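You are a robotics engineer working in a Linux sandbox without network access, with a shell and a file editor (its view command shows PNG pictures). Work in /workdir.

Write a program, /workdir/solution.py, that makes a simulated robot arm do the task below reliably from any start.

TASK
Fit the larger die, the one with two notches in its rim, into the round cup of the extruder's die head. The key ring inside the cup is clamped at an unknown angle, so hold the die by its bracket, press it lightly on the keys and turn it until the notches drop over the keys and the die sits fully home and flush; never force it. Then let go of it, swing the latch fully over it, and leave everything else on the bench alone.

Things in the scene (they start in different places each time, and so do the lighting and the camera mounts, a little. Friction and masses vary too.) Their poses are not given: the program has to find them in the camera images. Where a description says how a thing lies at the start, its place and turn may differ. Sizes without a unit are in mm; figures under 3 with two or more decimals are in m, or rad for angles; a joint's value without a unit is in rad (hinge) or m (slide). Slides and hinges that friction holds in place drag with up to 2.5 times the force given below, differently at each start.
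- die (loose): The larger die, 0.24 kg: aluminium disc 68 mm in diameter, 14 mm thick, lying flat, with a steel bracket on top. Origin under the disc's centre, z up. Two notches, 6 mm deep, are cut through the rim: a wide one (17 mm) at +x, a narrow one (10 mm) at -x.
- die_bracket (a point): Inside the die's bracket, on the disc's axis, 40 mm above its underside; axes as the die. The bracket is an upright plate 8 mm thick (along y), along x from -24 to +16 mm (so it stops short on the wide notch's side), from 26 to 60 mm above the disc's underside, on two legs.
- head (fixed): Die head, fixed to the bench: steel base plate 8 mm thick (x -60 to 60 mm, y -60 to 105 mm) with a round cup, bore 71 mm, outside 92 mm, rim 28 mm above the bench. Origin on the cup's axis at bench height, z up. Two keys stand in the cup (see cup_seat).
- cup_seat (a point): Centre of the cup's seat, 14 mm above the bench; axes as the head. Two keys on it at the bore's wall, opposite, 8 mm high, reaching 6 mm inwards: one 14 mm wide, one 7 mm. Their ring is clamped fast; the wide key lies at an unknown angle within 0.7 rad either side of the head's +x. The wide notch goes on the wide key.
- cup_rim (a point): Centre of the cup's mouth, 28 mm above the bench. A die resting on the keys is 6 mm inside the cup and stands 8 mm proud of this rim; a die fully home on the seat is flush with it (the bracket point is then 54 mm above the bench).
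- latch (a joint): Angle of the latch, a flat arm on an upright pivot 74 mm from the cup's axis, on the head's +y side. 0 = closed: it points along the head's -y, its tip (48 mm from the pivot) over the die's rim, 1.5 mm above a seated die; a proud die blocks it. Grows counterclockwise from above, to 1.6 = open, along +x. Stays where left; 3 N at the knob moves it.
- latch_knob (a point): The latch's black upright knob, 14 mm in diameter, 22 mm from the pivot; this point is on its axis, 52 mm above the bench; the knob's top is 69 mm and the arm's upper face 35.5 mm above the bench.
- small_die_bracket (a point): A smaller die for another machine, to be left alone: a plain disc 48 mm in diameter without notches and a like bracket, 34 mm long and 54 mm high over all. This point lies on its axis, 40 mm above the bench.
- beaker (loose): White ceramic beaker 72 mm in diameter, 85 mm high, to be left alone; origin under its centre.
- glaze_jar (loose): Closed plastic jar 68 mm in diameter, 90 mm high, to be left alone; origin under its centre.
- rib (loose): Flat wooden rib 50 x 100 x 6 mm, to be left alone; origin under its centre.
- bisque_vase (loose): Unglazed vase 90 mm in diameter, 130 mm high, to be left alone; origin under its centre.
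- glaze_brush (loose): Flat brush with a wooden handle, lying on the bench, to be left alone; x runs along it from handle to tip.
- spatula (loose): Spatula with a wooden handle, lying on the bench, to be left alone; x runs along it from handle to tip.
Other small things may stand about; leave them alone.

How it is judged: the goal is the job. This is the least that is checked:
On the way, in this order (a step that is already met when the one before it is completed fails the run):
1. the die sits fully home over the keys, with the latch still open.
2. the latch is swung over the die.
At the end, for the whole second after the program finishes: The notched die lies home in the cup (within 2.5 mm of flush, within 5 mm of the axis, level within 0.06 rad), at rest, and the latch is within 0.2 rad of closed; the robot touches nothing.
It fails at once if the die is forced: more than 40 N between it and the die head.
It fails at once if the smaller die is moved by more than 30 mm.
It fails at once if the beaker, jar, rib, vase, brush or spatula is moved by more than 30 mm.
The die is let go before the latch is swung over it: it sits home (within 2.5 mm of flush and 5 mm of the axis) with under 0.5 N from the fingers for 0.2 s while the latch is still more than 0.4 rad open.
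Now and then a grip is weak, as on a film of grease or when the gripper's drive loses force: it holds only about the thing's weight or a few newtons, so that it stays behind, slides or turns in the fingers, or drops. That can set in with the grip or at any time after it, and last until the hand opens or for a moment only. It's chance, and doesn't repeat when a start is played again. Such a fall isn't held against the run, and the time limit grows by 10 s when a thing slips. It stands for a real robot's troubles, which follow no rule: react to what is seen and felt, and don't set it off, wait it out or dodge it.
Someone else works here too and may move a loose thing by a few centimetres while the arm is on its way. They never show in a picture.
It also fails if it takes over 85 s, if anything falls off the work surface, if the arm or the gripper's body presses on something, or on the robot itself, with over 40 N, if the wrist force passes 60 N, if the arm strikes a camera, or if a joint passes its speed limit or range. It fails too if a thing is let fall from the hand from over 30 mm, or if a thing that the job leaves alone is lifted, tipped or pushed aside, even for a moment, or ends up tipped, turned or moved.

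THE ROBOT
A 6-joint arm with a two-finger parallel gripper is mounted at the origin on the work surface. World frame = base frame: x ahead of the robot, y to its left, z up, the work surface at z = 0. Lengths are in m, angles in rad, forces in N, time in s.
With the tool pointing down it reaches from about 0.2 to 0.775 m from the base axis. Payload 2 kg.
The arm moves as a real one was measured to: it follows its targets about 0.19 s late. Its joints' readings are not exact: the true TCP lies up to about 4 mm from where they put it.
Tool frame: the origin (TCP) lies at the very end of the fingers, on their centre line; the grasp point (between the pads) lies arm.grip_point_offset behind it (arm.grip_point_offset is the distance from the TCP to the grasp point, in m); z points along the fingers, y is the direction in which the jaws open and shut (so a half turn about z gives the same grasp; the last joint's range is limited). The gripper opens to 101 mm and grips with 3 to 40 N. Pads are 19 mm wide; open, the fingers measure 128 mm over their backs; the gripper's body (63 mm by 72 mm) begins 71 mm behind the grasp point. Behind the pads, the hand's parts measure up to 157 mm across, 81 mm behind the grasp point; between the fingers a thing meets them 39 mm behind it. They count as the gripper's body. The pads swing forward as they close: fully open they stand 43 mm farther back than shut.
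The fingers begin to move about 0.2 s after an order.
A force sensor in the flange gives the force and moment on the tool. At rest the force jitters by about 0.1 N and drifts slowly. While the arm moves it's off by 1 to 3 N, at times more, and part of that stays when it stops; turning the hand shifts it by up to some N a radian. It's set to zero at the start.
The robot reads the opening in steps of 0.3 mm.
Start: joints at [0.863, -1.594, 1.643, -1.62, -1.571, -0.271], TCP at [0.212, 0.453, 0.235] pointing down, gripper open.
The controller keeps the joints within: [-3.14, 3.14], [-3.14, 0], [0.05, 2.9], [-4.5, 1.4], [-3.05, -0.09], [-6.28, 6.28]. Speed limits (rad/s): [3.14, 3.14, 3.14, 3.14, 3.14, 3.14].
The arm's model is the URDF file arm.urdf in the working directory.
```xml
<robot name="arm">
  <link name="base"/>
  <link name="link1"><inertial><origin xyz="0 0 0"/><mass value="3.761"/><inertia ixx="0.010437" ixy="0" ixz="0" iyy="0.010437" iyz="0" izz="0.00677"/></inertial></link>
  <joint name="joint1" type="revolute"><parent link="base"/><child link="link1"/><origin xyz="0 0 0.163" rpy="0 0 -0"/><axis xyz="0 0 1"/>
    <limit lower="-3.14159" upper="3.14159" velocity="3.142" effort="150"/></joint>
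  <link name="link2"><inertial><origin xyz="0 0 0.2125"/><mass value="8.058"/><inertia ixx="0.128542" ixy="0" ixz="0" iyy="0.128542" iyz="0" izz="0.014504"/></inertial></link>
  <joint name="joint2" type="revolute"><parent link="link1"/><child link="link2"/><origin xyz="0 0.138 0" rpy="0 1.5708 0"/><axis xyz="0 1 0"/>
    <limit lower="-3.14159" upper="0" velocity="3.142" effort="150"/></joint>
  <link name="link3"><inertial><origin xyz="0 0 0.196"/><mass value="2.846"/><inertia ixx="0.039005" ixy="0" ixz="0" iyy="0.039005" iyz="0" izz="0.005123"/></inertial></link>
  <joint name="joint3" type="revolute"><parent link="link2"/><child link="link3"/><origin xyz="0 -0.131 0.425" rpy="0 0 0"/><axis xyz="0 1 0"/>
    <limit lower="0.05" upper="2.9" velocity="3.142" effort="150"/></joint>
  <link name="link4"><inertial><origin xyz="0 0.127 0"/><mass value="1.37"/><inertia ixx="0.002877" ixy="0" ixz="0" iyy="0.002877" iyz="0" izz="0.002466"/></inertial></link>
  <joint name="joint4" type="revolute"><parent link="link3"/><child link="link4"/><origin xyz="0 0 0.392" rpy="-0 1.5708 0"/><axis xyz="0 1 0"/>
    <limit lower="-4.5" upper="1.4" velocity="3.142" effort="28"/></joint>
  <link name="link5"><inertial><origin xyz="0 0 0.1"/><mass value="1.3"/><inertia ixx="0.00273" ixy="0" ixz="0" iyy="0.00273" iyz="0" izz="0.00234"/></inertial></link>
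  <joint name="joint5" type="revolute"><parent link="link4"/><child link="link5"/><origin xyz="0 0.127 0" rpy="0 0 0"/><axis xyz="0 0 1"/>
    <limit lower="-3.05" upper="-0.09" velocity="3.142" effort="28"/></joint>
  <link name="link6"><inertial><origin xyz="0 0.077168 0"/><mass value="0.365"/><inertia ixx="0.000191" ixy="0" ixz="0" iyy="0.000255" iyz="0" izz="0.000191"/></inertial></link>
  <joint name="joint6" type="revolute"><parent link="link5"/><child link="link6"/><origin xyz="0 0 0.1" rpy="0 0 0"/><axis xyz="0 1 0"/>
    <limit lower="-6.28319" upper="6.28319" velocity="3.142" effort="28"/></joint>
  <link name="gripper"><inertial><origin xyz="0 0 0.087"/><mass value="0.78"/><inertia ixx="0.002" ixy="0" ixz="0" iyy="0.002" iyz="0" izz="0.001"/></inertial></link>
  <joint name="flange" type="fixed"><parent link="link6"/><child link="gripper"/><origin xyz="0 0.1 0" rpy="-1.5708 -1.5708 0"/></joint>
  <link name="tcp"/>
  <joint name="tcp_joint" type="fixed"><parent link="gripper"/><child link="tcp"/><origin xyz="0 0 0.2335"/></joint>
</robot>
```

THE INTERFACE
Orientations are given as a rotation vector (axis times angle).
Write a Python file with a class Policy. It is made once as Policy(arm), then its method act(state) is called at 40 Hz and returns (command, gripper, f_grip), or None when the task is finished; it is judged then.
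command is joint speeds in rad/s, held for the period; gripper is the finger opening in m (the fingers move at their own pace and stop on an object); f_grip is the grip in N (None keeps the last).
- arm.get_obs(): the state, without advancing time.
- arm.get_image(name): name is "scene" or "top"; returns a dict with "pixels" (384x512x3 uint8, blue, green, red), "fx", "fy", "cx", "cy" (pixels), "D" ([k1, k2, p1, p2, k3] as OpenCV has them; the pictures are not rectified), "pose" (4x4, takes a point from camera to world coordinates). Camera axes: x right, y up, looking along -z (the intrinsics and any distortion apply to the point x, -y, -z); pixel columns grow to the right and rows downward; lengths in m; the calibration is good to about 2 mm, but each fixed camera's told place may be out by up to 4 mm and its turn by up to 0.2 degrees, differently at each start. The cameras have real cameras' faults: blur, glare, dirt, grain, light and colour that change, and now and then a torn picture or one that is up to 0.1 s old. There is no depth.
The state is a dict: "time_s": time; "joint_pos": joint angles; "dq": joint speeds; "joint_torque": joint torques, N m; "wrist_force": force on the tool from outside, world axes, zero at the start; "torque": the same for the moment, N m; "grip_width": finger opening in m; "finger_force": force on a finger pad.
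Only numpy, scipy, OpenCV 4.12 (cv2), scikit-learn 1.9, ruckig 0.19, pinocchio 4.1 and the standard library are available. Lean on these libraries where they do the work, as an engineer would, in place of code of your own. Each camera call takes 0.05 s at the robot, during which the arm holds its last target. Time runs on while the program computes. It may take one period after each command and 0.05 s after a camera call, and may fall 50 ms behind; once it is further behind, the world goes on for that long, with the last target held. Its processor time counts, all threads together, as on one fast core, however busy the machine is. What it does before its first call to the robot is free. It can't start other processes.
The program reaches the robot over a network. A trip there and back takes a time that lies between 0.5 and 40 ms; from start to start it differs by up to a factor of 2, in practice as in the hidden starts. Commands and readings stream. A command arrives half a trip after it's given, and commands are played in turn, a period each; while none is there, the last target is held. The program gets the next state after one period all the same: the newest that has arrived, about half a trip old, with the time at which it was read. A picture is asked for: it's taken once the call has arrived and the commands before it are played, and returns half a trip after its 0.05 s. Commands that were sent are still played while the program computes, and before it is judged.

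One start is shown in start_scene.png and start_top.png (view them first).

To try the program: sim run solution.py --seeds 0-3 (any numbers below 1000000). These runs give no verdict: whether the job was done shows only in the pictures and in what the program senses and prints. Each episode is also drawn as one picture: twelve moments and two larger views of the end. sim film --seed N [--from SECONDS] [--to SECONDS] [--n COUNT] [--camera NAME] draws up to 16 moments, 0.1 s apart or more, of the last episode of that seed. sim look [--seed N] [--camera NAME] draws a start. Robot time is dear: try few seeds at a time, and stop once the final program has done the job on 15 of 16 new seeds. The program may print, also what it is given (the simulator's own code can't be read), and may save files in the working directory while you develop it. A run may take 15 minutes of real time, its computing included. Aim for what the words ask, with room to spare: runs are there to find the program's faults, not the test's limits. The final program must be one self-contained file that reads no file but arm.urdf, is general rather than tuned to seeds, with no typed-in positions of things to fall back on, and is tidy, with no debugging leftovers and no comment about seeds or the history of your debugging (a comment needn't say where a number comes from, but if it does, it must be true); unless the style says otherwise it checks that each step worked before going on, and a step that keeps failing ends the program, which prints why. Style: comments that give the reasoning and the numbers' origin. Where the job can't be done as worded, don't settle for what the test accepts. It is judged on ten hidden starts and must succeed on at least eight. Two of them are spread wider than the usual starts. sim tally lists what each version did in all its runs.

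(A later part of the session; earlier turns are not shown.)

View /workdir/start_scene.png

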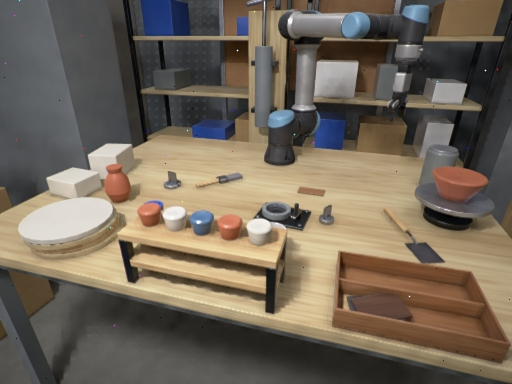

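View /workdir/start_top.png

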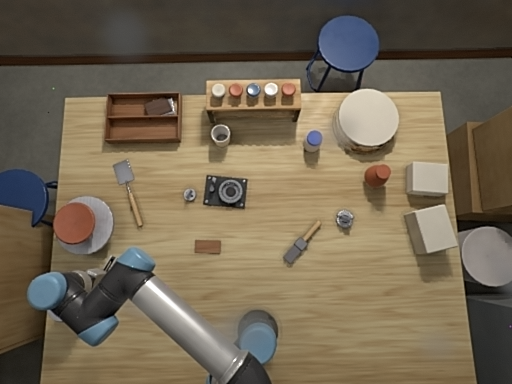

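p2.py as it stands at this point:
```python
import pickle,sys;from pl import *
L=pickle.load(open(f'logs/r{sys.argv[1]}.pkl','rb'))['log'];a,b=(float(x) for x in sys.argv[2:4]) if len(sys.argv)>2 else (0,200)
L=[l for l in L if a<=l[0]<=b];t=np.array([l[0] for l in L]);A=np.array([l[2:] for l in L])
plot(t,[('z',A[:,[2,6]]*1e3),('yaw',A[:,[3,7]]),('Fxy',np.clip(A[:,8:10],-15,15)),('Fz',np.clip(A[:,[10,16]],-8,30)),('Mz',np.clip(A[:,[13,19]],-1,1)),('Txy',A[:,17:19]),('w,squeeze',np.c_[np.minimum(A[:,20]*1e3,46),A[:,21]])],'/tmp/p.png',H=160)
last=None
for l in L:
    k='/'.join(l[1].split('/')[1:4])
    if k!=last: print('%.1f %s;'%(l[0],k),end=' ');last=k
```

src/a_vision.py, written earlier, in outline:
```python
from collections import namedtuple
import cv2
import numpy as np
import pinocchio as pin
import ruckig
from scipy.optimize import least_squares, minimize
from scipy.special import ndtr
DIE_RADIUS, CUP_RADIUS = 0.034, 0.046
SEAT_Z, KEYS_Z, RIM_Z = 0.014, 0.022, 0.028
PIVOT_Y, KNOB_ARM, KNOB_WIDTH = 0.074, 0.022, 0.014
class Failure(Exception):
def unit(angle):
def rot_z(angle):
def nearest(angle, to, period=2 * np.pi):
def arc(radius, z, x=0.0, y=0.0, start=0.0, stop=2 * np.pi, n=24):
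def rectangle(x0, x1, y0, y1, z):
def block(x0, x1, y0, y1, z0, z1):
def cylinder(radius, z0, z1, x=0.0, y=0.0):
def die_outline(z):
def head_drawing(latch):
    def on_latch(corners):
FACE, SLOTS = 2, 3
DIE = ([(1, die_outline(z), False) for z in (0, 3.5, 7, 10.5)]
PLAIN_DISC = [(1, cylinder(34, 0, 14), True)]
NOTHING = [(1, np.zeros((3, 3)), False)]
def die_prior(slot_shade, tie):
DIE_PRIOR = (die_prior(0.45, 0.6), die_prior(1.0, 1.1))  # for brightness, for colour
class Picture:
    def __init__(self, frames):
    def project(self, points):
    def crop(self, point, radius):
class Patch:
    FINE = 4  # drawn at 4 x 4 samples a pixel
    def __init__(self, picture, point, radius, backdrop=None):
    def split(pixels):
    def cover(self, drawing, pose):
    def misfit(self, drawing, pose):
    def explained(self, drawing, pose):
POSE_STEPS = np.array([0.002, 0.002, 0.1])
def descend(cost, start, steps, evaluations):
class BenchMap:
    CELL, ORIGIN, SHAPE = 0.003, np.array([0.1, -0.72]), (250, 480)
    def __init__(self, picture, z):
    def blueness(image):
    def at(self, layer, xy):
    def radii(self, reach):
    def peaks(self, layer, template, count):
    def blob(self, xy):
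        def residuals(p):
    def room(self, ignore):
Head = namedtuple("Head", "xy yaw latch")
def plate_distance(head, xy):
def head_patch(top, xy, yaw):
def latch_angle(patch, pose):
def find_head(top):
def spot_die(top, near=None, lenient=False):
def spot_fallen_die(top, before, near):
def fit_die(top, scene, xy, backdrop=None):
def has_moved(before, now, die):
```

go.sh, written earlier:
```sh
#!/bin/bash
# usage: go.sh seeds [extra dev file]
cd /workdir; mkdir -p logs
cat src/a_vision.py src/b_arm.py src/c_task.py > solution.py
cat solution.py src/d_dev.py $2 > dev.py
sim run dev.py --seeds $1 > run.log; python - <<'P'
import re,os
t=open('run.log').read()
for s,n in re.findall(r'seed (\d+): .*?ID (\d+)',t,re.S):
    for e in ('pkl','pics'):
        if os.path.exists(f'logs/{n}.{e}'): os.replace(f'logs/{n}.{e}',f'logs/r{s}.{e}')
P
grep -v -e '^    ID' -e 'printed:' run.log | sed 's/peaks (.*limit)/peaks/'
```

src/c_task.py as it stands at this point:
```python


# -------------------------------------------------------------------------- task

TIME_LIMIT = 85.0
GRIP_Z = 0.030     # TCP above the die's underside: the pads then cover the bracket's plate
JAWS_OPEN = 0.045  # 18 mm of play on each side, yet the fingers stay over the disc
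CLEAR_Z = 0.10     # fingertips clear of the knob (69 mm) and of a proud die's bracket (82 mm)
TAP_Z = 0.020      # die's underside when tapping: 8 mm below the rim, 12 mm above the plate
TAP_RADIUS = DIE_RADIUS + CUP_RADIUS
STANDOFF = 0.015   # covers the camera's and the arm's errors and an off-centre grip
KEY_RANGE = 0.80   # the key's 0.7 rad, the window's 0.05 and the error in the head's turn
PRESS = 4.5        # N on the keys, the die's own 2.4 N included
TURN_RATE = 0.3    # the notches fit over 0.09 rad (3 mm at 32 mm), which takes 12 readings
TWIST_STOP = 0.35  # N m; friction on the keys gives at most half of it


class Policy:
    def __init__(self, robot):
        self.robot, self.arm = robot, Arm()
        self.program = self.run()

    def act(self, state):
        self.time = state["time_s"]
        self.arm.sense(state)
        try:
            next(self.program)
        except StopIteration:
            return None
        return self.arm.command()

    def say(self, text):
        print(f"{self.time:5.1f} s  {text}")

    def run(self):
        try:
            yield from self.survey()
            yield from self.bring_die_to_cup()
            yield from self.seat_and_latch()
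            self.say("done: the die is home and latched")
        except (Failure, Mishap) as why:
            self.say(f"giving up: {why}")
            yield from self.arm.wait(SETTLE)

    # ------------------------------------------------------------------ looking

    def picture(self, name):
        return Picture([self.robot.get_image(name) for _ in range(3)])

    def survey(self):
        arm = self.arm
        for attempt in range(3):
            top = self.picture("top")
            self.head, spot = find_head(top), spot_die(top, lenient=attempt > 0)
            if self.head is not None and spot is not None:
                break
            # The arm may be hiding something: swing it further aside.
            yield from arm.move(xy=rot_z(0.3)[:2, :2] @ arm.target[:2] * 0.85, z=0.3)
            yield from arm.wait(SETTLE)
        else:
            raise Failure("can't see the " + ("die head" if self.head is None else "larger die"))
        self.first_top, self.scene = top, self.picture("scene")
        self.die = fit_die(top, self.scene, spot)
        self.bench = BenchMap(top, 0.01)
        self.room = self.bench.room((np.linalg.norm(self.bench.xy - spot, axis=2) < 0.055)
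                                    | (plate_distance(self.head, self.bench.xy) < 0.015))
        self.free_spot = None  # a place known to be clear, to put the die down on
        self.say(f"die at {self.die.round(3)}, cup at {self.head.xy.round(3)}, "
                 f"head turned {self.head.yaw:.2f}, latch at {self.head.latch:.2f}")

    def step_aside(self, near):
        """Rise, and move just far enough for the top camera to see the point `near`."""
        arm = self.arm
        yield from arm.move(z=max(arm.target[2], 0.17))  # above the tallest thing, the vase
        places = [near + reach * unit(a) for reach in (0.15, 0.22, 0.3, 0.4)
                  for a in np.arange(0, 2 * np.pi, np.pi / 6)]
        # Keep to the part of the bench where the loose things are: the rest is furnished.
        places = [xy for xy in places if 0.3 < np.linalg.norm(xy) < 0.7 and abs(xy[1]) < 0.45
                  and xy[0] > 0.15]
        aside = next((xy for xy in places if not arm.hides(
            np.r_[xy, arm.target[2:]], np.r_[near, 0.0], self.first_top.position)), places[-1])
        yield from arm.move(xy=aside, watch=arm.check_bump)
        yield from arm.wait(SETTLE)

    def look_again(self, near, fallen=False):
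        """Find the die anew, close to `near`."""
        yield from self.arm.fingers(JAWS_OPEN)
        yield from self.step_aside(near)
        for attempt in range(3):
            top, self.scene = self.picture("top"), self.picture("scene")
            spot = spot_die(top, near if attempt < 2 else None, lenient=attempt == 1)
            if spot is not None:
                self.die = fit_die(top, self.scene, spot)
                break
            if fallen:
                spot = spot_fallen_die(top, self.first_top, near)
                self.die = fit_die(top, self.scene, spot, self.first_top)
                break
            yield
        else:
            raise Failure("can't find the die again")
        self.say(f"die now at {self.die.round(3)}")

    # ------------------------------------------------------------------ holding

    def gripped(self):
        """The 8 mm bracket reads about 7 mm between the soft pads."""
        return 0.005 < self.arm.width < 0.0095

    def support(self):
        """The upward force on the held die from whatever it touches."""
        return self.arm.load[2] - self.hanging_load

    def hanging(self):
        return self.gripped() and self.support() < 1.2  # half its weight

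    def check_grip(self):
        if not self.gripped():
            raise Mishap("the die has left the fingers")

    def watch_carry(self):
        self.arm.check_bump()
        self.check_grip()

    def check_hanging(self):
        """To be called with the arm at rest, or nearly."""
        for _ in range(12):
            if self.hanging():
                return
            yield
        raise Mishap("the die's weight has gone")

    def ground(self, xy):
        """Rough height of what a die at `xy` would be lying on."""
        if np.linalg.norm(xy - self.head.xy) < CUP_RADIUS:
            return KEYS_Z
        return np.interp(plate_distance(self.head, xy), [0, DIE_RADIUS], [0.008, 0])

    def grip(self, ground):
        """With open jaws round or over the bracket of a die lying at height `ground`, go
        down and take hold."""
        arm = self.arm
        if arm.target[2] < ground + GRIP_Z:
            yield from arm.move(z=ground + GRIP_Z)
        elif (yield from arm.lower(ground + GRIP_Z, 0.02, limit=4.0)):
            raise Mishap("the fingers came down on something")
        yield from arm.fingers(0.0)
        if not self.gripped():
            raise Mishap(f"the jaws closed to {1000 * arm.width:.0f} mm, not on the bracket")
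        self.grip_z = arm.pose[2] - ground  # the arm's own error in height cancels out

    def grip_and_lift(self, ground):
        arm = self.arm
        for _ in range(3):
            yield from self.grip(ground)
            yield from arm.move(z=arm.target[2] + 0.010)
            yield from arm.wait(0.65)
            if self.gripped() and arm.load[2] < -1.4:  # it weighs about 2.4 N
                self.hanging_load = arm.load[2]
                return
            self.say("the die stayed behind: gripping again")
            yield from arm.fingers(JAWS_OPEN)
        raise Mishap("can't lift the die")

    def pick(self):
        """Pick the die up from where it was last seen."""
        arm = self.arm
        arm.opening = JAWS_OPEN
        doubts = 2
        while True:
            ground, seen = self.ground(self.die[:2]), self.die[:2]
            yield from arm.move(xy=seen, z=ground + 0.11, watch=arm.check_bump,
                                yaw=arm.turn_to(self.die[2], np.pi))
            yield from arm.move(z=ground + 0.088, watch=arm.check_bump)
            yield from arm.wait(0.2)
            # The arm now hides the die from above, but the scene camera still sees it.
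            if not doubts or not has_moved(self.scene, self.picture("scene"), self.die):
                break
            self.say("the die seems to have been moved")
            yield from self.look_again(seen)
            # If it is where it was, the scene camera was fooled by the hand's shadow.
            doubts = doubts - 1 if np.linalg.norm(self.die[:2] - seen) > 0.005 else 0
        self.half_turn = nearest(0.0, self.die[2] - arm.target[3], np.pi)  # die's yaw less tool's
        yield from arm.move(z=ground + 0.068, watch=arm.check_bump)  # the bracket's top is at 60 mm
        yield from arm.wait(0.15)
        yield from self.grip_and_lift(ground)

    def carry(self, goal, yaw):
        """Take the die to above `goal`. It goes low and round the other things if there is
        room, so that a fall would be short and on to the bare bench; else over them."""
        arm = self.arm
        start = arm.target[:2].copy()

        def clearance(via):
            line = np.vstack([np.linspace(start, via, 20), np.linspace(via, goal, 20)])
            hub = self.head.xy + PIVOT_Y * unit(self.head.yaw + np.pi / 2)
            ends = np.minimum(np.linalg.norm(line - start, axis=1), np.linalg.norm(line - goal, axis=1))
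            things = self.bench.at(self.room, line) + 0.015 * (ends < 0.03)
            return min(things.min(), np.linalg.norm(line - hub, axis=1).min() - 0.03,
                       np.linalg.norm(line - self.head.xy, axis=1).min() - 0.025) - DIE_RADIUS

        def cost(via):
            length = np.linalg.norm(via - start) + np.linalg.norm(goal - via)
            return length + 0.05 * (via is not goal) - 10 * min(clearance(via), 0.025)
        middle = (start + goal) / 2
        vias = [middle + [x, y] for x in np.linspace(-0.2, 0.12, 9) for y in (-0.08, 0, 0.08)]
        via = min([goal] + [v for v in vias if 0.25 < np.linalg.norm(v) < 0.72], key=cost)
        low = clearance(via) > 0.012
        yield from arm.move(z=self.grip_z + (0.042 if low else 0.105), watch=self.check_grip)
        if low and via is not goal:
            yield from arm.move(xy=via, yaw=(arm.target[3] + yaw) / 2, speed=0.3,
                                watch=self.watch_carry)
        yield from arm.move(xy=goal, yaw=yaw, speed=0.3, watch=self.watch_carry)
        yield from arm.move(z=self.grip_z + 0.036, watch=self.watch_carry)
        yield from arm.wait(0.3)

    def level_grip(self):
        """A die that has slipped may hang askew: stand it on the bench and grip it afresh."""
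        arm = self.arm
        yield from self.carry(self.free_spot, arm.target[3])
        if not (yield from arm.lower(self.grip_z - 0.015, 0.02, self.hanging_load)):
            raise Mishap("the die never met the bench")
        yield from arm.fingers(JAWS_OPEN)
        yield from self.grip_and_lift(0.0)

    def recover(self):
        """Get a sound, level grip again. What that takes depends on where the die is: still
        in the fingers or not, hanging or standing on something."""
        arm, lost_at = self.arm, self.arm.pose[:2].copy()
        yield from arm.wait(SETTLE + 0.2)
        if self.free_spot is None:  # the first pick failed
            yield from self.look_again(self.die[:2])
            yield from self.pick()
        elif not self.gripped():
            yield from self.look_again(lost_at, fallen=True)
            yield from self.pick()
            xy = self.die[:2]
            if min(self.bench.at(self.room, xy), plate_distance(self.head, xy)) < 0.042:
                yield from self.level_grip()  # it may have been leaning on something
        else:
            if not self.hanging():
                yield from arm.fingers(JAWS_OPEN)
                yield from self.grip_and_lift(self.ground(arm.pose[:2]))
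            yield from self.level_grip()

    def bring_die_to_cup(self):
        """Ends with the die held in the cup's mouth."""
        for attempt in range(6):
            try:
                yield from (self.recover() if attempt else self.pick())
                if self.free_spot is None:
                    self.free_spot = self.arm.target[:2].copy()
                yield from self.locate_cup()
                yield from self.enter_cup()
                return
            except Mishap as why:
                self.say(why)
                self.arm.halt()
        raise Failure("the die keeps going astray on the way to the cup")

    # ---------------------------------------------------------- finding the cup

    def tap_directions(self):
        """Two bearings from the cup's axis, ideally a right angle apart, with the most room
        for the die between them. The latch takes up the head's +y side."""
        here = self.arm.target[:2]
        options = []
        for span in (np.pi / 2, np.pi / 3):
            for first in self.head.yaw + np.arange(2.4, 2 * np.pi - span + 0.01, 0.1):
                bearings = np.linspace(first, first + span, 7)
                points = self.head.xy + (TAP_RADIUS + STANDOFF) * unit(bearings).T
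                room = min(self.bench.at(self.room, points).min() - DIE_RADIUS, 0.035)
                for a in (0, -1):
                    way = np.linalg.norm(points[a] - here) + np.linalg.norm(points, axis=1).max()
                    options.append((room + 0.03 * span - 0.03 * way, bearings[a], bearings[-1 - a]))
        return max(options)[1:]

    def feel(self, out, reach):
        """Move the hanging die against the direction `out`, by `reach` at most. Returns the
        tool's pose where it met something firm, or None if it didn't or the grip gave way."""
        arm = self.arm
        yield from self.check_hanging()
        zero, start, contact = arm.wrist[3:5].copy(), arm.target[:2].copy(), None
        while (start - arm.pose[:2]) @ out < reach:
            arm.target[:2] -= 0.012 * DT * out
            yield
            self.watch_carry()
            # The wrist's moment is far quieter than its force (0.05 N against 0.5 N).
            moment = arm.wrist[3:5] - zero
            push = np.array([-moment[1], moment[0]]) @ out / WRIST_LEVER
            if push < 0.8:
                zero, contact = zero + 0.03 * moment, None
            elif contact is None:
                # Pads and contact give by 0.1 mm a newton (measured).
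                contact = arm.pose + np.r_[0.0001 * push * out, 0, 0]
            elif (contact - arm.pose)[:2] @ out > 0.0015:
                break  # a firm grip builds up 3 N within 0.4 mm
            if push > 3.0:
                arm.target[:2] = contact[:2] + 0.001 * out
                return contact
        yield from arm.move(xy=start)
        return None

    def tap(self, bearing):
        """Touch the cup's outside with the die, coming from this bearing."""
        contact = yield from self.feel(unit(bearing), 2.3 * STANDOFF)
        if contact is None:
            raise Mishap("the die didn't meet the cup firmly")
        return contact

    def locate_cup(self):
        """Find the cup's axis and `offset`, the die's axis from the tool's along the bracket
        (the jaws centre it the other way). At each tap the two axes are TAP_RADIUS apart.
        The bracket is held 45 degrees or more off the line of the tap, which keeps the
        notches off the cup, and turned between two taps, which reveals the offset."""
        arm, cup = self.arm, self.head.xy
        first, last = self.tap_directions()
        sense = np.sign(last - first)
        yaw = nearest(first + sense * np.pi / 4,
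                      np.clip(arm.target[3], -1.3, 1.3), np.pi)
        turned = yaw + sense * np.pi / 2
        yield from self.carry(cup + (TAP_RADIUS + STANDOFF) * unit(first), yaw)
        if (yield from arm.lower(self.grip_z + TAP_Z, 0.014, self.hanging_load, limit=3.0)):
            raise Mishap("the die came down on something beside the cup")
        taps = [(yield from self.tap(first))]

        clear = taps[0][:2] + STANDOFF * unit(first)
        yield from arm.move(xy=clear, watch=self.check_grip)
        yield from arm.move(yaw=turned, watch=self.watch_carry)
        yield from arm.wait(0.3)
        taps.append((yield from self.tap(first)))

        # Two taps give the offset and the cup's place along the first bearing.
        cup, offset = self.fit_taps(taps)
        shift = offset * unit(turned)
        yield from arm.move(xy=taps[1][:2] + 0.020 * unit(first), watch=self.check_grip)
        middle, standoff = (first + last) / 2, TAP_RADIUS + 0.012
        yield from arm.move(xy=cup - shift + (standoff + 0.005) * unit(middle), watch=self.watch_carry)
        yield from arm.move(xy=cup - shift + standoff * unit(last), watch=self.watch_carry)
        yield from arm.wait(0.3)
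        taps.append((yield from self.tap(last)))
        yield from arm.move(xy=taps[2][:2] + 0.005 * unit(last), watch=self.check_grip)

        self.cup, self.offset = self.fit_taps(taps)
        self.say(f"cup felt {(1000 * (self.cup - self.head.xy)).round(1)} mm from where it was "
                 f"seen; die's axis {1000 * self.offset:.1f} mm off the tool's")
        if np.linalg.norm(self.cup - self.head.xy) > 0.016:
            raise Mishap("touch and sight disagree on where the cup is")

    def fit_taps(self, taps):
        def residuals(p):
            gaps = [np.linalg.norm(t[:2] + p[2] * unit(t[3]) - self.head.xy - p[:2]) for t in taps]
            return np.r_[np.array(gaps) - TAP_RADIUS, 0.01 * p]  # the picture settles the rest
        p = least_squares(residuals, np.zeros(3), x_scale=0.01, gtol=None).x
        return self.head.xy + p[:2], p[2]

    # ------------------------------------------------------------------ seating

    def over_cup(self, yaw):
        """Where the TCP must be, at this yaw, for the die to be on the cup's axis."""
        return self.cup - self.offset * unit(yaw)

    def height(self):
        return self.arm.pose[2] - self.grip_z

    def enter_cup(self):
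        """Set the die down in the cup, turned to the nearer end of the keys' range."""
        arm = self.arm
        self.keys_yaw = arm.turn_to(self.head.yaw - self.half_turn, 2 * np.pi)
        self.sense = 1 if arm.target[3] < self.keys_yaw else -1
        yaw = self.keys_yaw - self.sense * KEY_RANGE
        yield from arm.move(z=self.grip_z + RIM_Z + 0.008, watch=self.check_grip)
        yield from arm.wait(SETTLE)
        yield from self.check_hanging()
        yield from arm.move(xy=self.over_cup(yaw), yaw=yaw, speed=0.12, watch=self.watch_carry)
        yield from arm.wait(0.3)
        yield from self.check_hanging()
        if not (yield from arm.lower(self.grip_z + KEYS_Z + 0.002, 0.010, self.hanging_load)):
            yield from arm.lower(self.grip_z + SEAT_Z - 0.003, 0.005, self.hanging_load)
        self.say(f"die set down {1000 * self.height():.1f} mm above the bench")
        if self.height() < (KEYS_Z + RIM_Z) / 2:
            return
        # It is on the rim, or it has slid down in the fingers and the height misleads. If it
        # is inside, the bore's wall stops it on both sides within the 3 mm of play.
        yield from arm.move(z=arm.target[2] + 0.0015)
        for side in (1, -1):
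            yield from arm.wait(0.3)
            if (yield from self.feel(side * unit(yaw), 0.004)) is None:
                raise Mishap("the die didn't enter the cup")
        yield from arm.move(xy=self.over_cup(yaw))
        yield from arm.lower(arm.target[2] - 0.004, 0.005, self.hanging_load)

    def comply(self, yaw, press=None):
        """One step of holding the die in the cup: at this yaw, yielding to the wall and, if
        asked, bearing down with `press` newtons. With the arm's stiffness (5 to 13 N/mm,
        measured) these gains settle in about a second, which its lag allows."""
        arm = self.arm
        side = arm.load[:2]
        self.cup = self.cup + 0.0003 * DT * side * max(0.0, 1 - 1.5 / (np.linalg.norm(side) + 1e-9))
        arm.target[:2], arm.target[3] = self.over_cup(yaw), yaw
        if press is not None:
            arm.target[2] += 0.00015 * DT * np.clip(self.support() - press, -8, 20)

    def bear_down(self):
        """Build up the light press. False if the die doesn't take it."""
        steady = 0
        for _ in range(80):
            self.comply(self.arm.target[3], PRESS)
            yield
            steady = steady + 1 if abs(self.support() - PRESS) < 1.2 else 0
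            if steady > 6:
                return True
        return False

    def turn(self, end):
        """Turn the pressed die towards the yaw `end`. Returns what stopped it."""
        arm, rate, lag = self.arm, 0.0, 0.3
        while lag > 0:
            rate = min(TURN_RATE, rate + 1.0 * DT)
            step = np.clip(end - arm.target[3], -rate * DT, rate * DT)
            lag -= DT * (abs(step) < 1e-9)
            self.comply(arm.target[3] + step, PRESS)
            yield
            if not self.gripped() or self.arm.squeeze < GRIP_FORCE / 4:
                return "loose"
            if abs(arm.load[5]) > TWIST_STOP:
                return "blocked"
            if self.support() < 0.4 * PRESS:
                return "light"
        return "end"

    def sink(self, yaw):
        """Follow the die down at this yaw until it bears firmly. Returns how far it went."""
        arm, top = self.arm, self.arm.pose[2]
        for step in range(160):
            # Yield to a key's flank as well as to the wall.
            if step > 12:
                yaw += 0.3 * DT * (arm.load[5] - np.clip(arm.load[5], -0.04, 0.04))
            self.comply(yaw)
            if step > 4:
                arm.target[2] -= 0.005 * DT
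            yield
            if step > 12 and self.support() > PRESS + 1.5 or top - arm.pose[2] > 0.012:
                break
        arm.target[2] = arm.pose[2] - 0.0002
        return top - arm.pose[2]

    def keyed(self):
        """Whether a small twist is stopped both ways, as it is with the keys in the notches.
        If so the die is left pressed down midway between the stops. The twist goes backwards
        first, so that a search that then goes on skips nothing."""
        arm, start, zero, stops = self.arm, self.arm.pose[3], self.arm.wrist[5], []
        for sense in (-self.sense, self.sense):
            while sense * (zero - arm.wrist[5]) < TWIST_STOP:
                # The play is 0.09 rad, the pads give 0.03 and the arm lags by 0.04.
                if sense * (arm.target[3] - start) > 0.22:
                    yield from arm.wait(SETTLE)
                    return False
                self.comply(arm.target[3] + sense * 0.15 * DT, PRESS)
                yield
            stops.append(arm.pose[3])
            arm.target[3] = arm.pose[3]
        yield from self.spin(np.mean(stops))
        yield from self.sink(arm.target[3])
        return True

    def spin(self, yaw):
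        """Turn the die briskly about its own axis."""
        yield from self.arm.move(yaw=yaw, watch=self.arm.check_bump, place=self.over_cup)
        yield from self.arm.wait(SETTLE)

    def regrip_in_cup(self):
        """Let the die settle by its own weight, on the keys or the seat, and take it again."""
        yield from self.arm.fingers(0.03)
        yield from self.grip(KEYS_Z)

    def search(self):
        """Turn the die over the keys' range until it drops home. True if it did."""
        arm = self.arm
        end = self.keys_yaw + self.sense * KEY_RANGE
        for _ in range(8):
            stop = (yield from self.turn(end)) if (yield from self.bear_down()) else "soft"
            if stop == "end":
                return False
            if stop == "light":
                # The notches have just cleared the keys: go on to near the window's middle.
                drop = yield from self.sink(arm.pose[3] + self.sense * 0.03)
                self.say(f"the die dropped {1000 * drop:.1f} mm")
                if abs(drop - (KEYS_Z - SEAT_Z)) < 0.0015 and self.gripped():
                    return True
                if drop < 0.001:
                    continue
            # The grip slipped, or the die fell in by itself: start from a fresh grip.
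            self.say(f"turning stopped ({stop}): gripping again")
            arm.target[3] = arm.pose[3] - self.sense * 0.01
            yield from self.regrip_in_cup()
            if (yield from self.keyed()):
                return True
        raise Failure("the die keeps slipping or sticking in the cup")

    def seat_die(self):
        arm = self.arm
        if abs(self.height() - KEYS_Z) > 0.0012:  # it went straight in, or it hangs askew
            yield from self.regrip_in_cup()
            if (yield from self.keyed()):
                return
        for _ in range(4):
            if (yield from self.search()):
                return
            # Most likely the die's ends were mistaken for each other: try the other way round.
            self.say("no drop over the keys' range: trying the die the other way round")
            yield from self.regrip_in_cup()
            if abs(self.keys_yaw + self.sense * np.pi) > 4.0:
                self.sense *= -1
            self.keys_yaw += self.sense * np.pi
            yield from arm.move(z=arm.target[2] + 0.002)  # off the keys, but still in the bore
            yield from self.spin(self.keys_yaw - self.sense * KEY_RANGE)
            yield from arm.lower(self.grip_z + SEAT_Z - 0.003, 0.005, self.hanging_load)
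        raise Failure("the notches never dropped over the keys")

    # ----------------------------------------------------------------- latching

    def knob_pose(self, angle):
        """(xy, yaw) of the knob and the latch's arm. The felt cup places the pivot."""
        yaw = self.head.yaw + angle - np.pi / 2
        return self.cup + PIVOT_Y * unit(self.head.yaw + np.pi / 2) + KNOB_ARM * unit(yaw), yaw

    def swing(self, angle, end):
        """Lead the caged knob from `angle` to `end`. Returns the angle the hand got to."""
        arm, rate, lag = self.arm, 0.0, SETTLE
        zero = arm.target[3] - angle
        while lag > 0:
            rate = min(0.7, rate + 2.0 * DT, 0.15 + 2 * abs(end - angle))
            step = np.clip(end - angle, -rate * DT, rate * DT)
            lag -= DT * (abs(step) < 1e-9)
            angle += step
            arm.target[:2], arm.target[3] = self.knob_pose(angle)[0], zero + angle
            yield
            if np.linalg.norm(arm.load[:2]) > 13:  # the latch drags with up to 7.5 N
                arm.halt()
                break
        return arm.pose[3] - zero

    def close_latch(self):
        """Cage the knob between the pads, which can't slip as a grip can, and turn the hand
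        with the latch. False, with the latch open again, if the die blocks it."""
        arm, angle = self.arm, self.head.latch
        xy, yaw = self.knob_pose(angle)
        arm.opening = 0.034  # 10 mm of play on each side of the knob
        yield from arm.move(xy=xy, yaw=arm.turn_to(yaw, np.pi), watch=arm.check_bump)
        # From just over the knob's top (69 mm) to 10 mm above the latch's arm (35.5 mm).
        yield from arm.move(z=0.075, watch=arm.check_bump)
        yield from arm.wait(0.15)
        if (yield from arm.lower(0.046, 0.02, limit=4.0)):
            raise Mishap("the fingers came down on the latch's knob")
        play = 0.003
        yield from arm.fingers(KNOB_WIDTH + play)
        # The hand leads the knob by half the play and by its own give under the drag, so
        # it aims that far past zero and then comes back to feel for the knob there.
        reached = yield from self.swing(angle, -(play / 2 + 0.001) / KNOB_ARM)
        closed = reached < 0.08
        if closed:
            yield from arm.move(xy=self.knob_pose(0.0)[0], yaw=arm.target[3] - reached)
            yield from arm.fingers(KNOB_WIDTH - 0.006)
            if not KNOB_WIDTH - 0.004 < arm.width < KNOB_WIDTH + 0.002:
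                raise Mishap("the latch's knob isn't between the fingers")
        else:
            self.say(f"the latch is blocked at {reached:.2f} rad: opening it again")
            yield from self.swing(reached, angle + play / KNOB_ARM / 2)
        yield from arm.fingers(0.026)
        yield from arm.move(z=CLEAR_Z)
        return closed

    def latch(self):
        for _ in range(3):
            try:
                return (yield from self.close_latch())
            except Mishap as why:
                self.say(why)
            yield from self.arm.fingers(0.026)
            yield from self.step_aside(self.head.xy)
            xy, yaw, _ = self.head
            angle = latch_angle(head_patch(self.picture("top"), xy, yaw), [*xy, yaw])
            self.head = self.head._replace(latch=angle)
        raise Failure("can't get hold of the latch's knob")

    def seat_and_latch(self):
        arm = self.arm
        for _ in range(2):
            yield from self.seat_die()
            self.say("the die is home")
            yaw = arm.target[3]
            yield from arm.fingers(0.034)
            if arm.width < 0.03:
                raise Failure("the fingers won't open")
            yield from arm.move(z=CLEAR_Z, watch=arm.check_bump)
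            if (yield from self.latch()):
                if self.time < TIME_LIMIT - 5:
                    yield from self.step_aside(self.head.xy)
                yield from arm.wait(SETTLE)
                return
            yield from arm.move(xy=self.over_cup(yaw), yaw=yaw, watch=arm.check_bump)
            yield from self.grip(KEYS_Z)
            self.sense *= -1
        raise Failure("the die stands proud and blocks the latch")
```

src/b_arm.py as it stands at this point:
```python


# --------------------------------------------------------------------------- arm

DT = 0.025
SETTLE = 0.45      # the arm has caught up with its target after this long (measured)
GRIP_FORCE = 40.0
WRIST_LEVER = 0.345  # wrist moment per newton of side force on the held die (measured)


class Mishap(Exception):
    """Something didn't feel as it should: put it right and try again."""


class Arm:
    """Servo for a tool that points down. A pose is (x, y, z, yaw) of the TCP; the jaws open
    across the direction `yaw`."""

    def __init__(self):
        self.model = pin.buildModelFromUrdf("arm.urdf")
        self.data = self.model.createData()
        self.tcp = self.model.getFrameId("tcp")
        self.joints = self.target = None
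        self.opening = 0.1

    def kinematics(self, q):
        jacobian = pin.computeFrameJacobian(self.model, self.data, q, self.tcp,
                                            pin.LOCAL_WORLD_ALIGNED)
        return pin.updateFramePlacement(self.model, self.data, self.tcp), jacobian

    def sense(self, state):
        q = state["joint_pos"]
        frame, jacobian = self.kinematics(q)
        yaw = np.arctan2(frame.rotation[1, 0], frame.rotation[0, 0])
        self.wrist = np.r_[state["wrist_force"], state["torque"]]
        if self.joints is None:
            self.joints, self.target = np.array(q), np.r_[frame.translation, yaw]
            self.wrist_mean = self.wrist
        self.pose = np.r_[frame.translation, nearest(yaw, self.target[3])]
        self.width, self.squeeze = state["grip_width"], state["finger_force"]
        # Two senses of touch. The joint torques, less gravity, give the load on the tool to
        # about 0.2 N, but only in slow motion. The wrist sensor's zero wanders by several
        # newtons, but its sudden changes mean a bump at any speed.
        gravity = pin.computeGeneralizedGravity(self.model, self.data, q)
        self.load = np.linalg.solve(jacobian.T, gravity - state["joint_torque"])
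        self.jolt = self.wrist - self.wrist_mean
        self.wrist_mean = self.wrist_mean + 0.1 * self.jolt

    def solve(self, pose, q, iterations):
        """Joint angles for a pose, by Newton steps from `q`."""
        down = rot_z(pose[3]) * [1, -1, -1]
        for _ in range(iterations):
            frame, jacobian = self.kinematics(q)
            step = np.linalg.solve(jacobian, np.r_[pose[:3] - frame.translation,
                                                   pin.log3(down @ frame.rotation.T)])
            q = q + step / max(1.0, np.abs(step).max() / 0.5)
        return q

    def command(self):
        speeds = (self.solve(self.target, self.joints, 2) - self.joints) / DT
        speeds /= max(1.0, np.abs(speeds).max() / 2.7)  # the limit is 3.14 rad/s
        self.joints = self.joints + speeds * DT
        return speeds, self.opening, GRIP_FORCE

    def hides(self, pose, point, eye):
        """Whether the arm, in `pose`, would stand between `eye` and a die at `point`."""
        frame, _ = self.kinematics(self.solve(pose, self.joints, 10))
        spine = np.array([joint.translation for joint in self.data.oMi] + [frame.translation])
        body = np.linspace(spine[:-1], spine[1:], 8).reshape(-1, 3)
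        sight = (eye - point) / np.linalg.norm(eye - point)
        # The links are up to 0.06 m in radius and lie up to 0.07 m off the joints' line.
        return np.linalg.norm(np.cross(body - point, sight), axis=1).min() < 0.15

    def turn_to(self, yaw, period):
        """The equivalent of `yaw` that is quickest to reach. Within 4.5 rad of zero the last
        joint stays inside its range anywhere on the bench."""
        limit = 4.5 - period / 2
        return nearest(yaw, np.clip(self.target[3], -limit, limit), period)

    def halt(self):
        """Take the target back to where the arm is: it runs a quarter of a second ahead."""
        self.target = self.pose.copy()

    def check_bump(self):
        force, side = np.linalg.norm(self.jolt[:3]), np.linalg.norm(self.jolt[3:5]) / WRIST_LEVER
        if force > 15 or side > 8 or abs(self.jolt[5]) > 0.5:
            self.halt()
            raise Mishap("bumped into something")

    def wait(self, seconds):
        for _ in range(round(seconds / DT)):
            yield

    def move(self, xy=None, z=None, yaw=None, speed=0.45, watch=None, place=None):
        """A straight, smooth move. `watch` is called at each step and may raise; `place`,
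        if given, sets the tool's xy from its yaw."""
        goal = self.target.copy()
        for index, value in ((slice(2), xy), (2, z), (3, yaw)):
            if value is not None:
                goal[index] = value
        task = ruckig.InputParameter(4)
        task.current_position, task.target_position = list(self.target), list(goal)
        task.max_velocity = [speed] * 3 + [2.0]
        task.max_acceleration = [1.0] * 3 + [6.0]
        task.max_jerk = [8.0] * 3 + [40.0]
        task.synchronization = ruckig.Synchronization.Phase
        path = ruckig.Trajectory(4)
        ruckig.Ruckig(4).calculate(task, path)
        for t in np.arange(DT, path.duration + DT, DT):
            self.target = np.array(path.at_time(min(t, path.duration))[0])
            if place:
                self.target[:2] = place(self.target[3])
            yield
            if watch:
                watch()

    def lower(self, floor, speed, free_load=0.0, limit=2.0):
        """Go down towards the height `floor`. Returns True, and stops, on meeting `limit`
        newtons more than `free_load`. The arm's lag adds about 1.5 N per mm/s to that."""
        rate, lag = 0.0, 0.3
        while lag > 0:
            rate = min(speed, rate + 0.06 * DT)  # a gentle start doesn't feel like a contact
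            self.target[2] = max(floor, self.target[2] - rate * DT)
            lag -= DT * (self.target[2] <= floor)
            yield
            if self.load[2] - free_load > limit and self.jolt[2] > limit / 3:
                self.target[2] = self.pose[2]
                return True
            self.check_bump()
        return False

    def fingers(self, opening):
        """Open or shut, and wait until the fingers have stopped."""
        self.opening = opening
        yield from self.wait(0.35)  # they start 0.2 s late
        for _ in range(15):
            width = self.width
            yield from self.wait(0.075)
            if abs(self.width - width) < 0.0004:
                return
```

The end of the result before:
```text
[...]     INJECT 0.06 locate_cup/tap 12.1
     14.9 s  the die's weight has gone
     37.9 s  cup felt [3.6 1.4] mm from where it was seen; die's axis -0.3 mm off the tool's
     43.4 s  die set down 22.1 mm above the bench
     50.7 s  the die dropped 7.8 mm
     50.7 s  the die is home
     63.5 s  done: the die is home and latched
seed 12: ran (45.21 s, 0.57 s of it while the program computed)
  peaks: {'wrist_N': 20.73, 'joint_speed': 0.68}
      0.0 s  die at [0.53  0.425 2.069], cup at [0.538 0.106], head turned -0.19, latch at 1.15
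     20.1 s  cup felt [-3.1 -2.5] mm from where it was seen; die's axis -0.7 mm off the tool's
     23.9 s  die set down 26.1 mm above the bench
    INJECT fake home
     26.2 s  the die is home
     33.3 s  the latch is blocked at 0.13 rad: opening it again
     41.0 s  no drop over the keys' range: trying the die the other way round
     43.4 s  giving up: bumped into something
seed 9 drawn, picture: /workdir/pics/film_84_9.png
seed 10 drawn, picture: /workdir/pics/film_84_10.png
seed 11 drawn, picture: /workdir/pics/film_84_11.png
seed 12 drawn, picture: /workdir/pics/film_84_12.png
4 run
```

```bash
cd /workdir; python p2.py 12 20 46; python - <<'E'
import pickle,sys;sys.path.insert(0,'src')
from a_vision import *
P=pickle.load(open('logs/r10.pics','rb'));o=[]
for t,n,f in P:
    if t>20: o.append(cv2.resize(Picture(f).crop([.55,-.09,.02],45)[0],(364,364),interpolation=cv2.INTER_CUBIC).clip(0,255).astype('u1'));print(t,n)
cv2.imwrite('/tmp/f.png',np.vstack([np.hstack(o[:3]),np.hstack(o[3:6])]))
E
```

View /tmp/p.png

View /tmp/f.png

```text
20.0 locate_cup/move; 20.1 enter_cup/move; 20.5 enter_cup/wait; 20.9 enter_cup/move; 22.4 enter_cup/wait; 22.7 enter_cup/lower; 23.9 enter_cup/move; 24.1 enter_cup/wait; 24.4 enter_cup/feel; 24.8 enter_cup/wait; 25.1 enter_cup/feel; 25.6 enter_cup/move; 25.7 enter_cup/lower; 26.2 fingers/wait; 26.8 move; 27.4 latch/close_latch/move; 28.9 latch/close_latch/wait; 29.1 latch/close_latch/lower; 31.0 latch/close_latch/fingers; 31.5 latch/close_latch/swing; 33.4 latch/close_latch/fingers; 33.8 latch/close_latch/move; 34.4 move; 36.0 grip/lower; 38.9 grip/fingers/wait; 39.4 seat_die/seat_die/search; 41.0 seat_die/seat_die/regrip_in_cup; 42.4 seat_die/seat_die/move; 42.6 seat_die/seat_die/spin; 43.4 ; 26.7417 top
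26.7417 scene
29.0833 scene
36.7583 top
36.7583 scene
39.0667 scene
```

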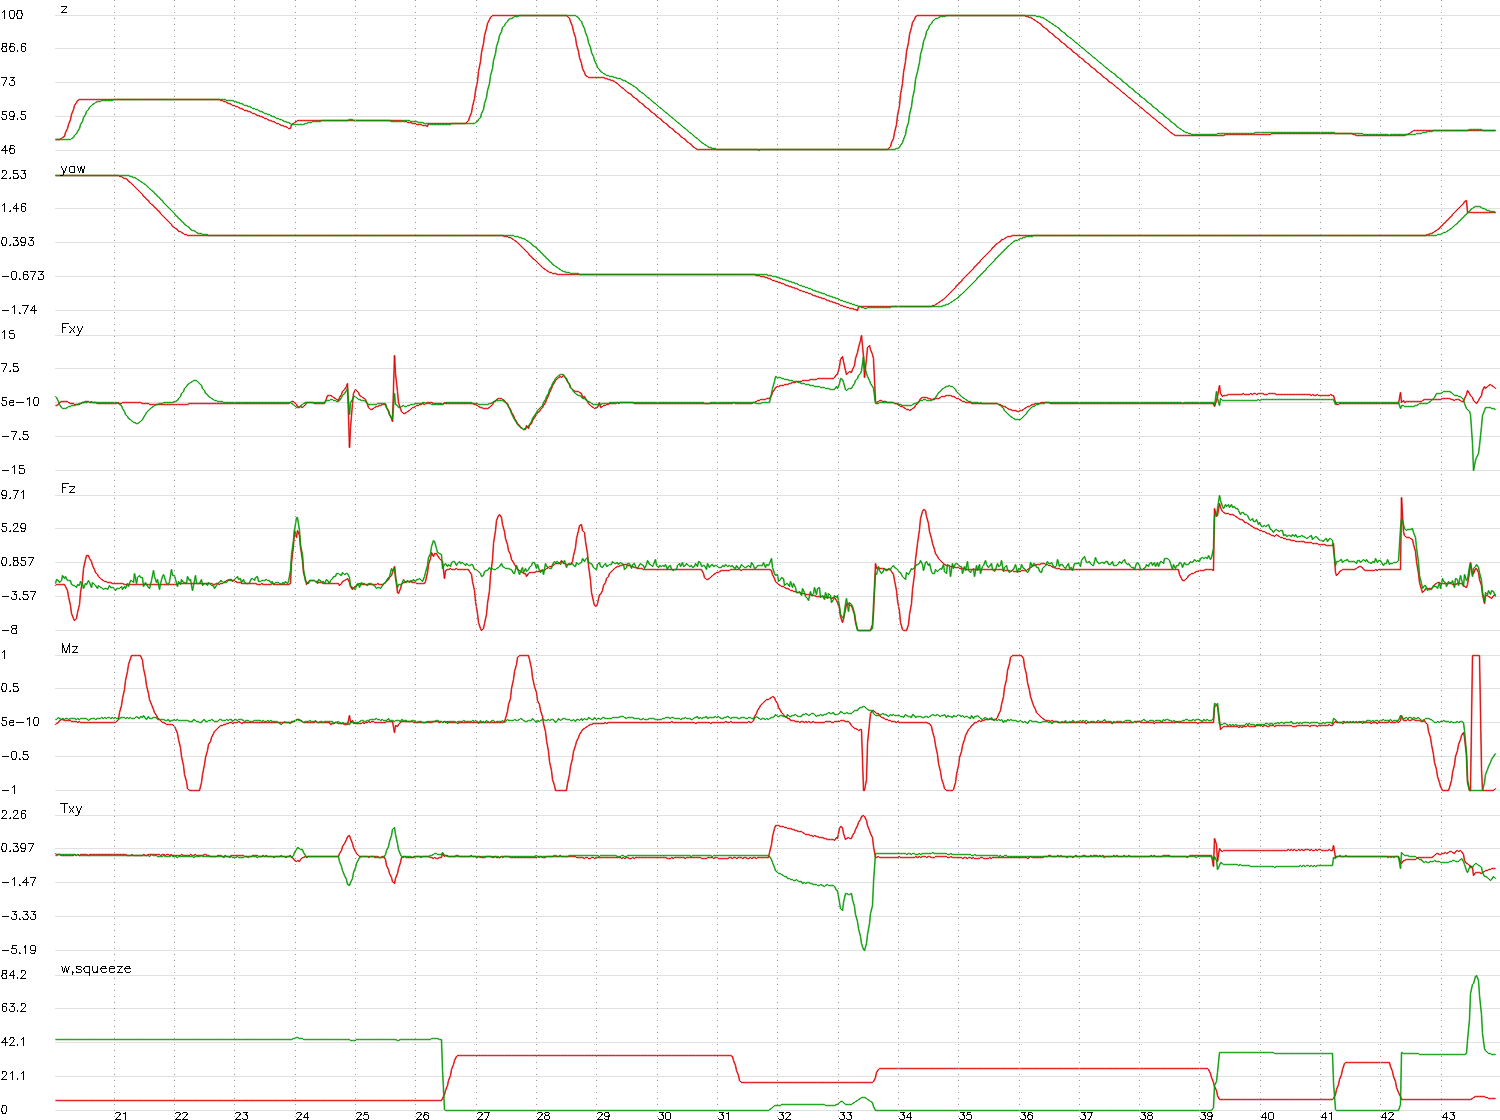

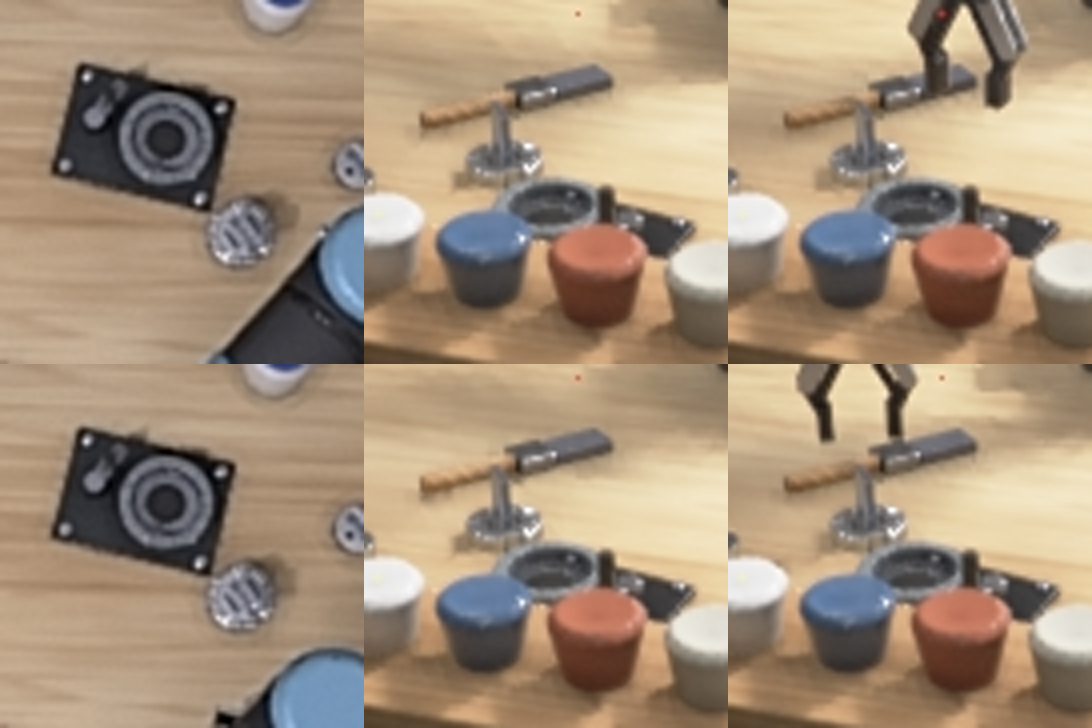

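```bash
cd /workdir; python - <<'E'
t=open('src/c_task.py').read()
a=t.index("        for attempt in range(3):\n            top, self.scene");b=t.index('        self.say(f"die now at')
t=t[:a]+'''        for _ in range(2):
            top, self.scene = self.picture("top"), self.picture("scene")
            spot, backdrop = spot_die(top), None
            if spot is None:
                spot = spot_die(top, near, lenient=True)
            if spot is None and fallen:
                spot, backdrop = spot_fallen_die(top, self.first_top, near), self.first_top
            if spot is not None:
                break
        else:
            raise Failure("can't find the die again")
        self.die = fit_die(top, self.scene, spot, backdrop)
'''+t[b:]
a=t.index("    def swing(");b=t.index("    def close_latch")
t=t[:a]+'''    def swing(self, angle, end):
        """Lead the caged knob from `angle` to `end`, unless something stops the latch first.
        Returns the angle, about the pivot, that the hand got to."""
        arm, rate, lag = self.arm, 0.0, SETTLE
        zero, sense, drag = arm.target[3] - angle, np.sign(end - angle), 0.0
        while lag > 0:
            rate = min(0.7, rate + 2.0 * DT, 0.15 + 2 * abs(end - angle))
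            step = np.clip(end - angle, -rate * DT, rate * DT)
            lag -= DT * (abs(step) < 1e-9)
            angle += step
            arm.target[:2], arm.target[3] = self.knob_pose(angle)[0], zero + angle
            yield
            # A proud die meets the latch below about 0.5 rad, where the latch would wedge it
            # hard. So learn the drag (7.5 N at most) before that and allow little more.
            against = -sense * arm.load[:2] @ unit(self.head.yaw + angle)
            learning = angle > 0.55 or sense > 0
            if learning:
                drag = max(drag, against)
            if against > (14 if learning else drag + 4):
                break
        xy, yaw = self.knob_pose(angle)
        hand = arm.pose[:2] - xy + KNOB_ARM * unit(yaw)
        return angle + nearest(np.arctan2(hand[1], hand[0]) - yaw, 0.0)

'''+t[b:]
a=t.index("        reached = yield from self.swing(angle, -(");b=t.index("        yield from arm.fingers(0.026)\n        yield from arm.move(z=CLEAR_Z)")
t=t[:a]+'''        slack = play / 2 / KNOB_ARM
        reached = slack + (yield from self.swing(angle, -slack - 0.001 / KNOB_ARM))
        closed = reached < 0.15
        if closed:
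            xy, yaw = self.knob_pose(0.0)
            yield from arm.move(xy=xy, yaw=nearest(yaw, arm.target[3], np.pi))
            yield from arm.fingers(KNOB_WIDTH - 0.006)
            if not KNOB_WIDTH - 0.004 < arm.width < KNOB_WIDTH + 0.002:
                raise Mishap("the latch's knob isn't between the fingers")
            self.say(f"the latch is closed to {reached:.2f} rad")
        else:
            self.say(f"the latch is blocked at {reached:.2f} rad: opening it again")
            xy, yaw = self.knob_pose(reached)
            yield from arm.move(xy=xy, yaw=nearest(yaw, arm.target[3], np.pi))
            yield from arm.wait(SETTLE)
            yield from self.swing(reached, angle + slack)
'''+t[b:]
t=t.replace('''            yield from self.grip(KEYS_Z)
            self.sense *= -1
''','''            yield from arm.move(z=KEYS_Z + 0.068, watch=arm.check_bump)
            yield from self.grip(KEYS_Z)
            if not (yield from self.keyed()):
                yield from self.rewind()
''')
t=t.replace('''            yield from arm.move(z=arm.target[2] + 0.002)  # off the keys, but still in the bore
            yield from self.spin(self.keys_yaw - self.sense * KEY_RANGE)
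            yield from arm.lower(self.grip_z + SEAT_Z - 0.003, 0.005, self.hanging_load)
''','''            yield from self.rewind()
''')
t=t.replace('''    def regrip_in_cup''','''    def rewind(self):
        """Take the die to the start of the keys' range, lifted off them but still in the bore."""
        arm = self.arm
        yield from arm.move(z=arm.target[2] + 0.002)
        yield from self.spin(self.keys_yaw - self.sense * KEY_RANGE)
        yield from arm.lower(self.grip_z + SEAT_Z - 0.003, 0.005, self.hanging_load)

    def regrip_in_cup''')
t=t.replace('''    def seat_die(self):
        arm = self.arm
''','''    def seat_die(self):
''')
t=t.replace("move(yaw=yaw, watch=self.arm.check_bump, place=self.over_cup)","move(yaw=yaw, rate=1.0, watch=self.arm.check_bump, place=self.over_cup)")
open('src/c_task.py','w').write(t)
t=open('src/b_arm.py').read()
t=t.replace("speed=0.45, watch","speed=0.45, rate=2.0, watch").replace("[speed] * 3 + [2.0]","[speed] * 3 + [rate]")
open('src/b_arm.py','w').write(t)
E
cat > plan.txt <<'E'
[((.629,.054),1.0,'enter_cup/wait',.75),((.517,.027),1.0,'enter_cup/wait',.0),((.437,.104),0,'fakehome',0),((.538,.106),0,'fakehome',0)]
E
./go.sh 12-15 f2.py
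```

```text
seed 12: ran (64.2 s, 0.49 s of it while the program computed)
  peaks: {'wrist_N': 24.32, 'joint_speed': 0.68}
      0.0 s  die at [0.53  0.425 2.069], cup at [0.538 0.106], head turned -0.19, latch at 1.15
     19.9 s  cup felt [-3.  -2.5] mm from where it was seen; die's axis -1.5 mm off the tool's
     24.7 s  die set down 22.2 mm above the bench
    INJECT fake home
     24.7 s  the die is home
     31.8 s  the latch is blocked at 0.24 rad: opening it again
     50.7 s  the die dropped 7.8 mm
     50.7 s  the die is home
     59.2 s  the latch is closed to -0.01 rad
     62.9 s  done: the die is home and latched
seed 13: ran (82.07 s, 1.63 s of it while the program computed)
  peaks: {'wrist_N': 23.94, 'joint_speed': 0.82}; upsets: ['die was moved 32 mm at 2.6 s']
      0.0 s  die at [ 0.441 -0.334  2.272], cup at [0.63  0.054], head turned -0.14, latch at 1.50
      3.9 s  the die seems to have been moved
      6.5 s  die now at [ 0.424 -0.361  2.315]
     26.0 s  cup felt [-4.2 -1.1] mm from where it was seen; die's axis 3.5 mm off the tool's
    INJECT 1.0 enter_cup/wait 27.1
     28.2 s  the die's weight has gone
     31.9 s  die now at [0.617 0.081 5.352]
     60.0 s  cup felt [-4.3 -0.9] mm from where it was seen; die's axis -2.4 mm off the tool's
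     64.2 s  die set down 21.9 mm above the bench
     67.2 s  the die dropped 7.9 mm
     67.2 s  the die is home
     76.7 s  the latch is closed to -0.01 rad
     80.7 s  done: the die is home and latched
seed 14: stopped at 85.00 s: out of time (85.0 s, 1.73 s of it while the program computed)
  peaks: {'wrist_N': 20.3, 'joint_speed': 0.69}
      0.0 s  die at [0.524 0.259 4.806], cup at [0.517 0.027], head turned -0.19, latch at 1.45
     20.4 s  cup felt [ 1.1 -2.2] mm from where it was seen; die's axis -4.3 mm off the tool's
    INJECT 1.0 enter_cup/wait 20.8
     21.5 s  the die's weight has gone
     25.1 s  die now at [ 0.523 -0.059  8.751]
     53.5 s  cup felt [ 0.9 -2.3] mm from where it was seen; die's axis -2.5 mm off the tool's
     58.2 s  die set down 22.1 mm above the bench
     63.6 s  the die dropped 0.6 mm
     65.6 s  turning stopped (blocked): gripping again
     70.5 s  no drop over the keys' range: trying the die the other way round
     81.7 s  the die dropped 7.7 mm
     81.7 s  the die is home
seed 15: ran (64.4 s, 0.42 s of it while the program computed)
  peaks: {'wrist_N': 18.25, 'joint_speed': 0.68}
      0.0 s  die at [ 0.446  0.38  -0.065], cup at [0.437 0.104], head turned -0.28, latch at 1.20
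     20.6 s  cup felt [ 0.3 -1.8] mm from where it was seen; die's axis 0.3 mm off the tool's
     25.5 s  die set down 22.0 mm above the bench
    INJECT fake home
     25.5 s  the die is home
     32.7 s  the latch is blocked at 0.22 rad: opening it again
     50.6 s  the die dropped 7.8 mm
     50.6 s  the die is home
     59.3 s  the latch is closed to -0.02 rad
     63.1 s  done: the die is home and latched
seed 12 drawn, picture: /workdir/pics/film_88_12.png
seed 13 drawn, picture: /workdir/pics/film_88_13.png
seed 14 drawn, picture: /workdir/pics/film_88_14.png
seed 15 drawn, picture: /workdir/pics/film_88_15.png
4 run
```

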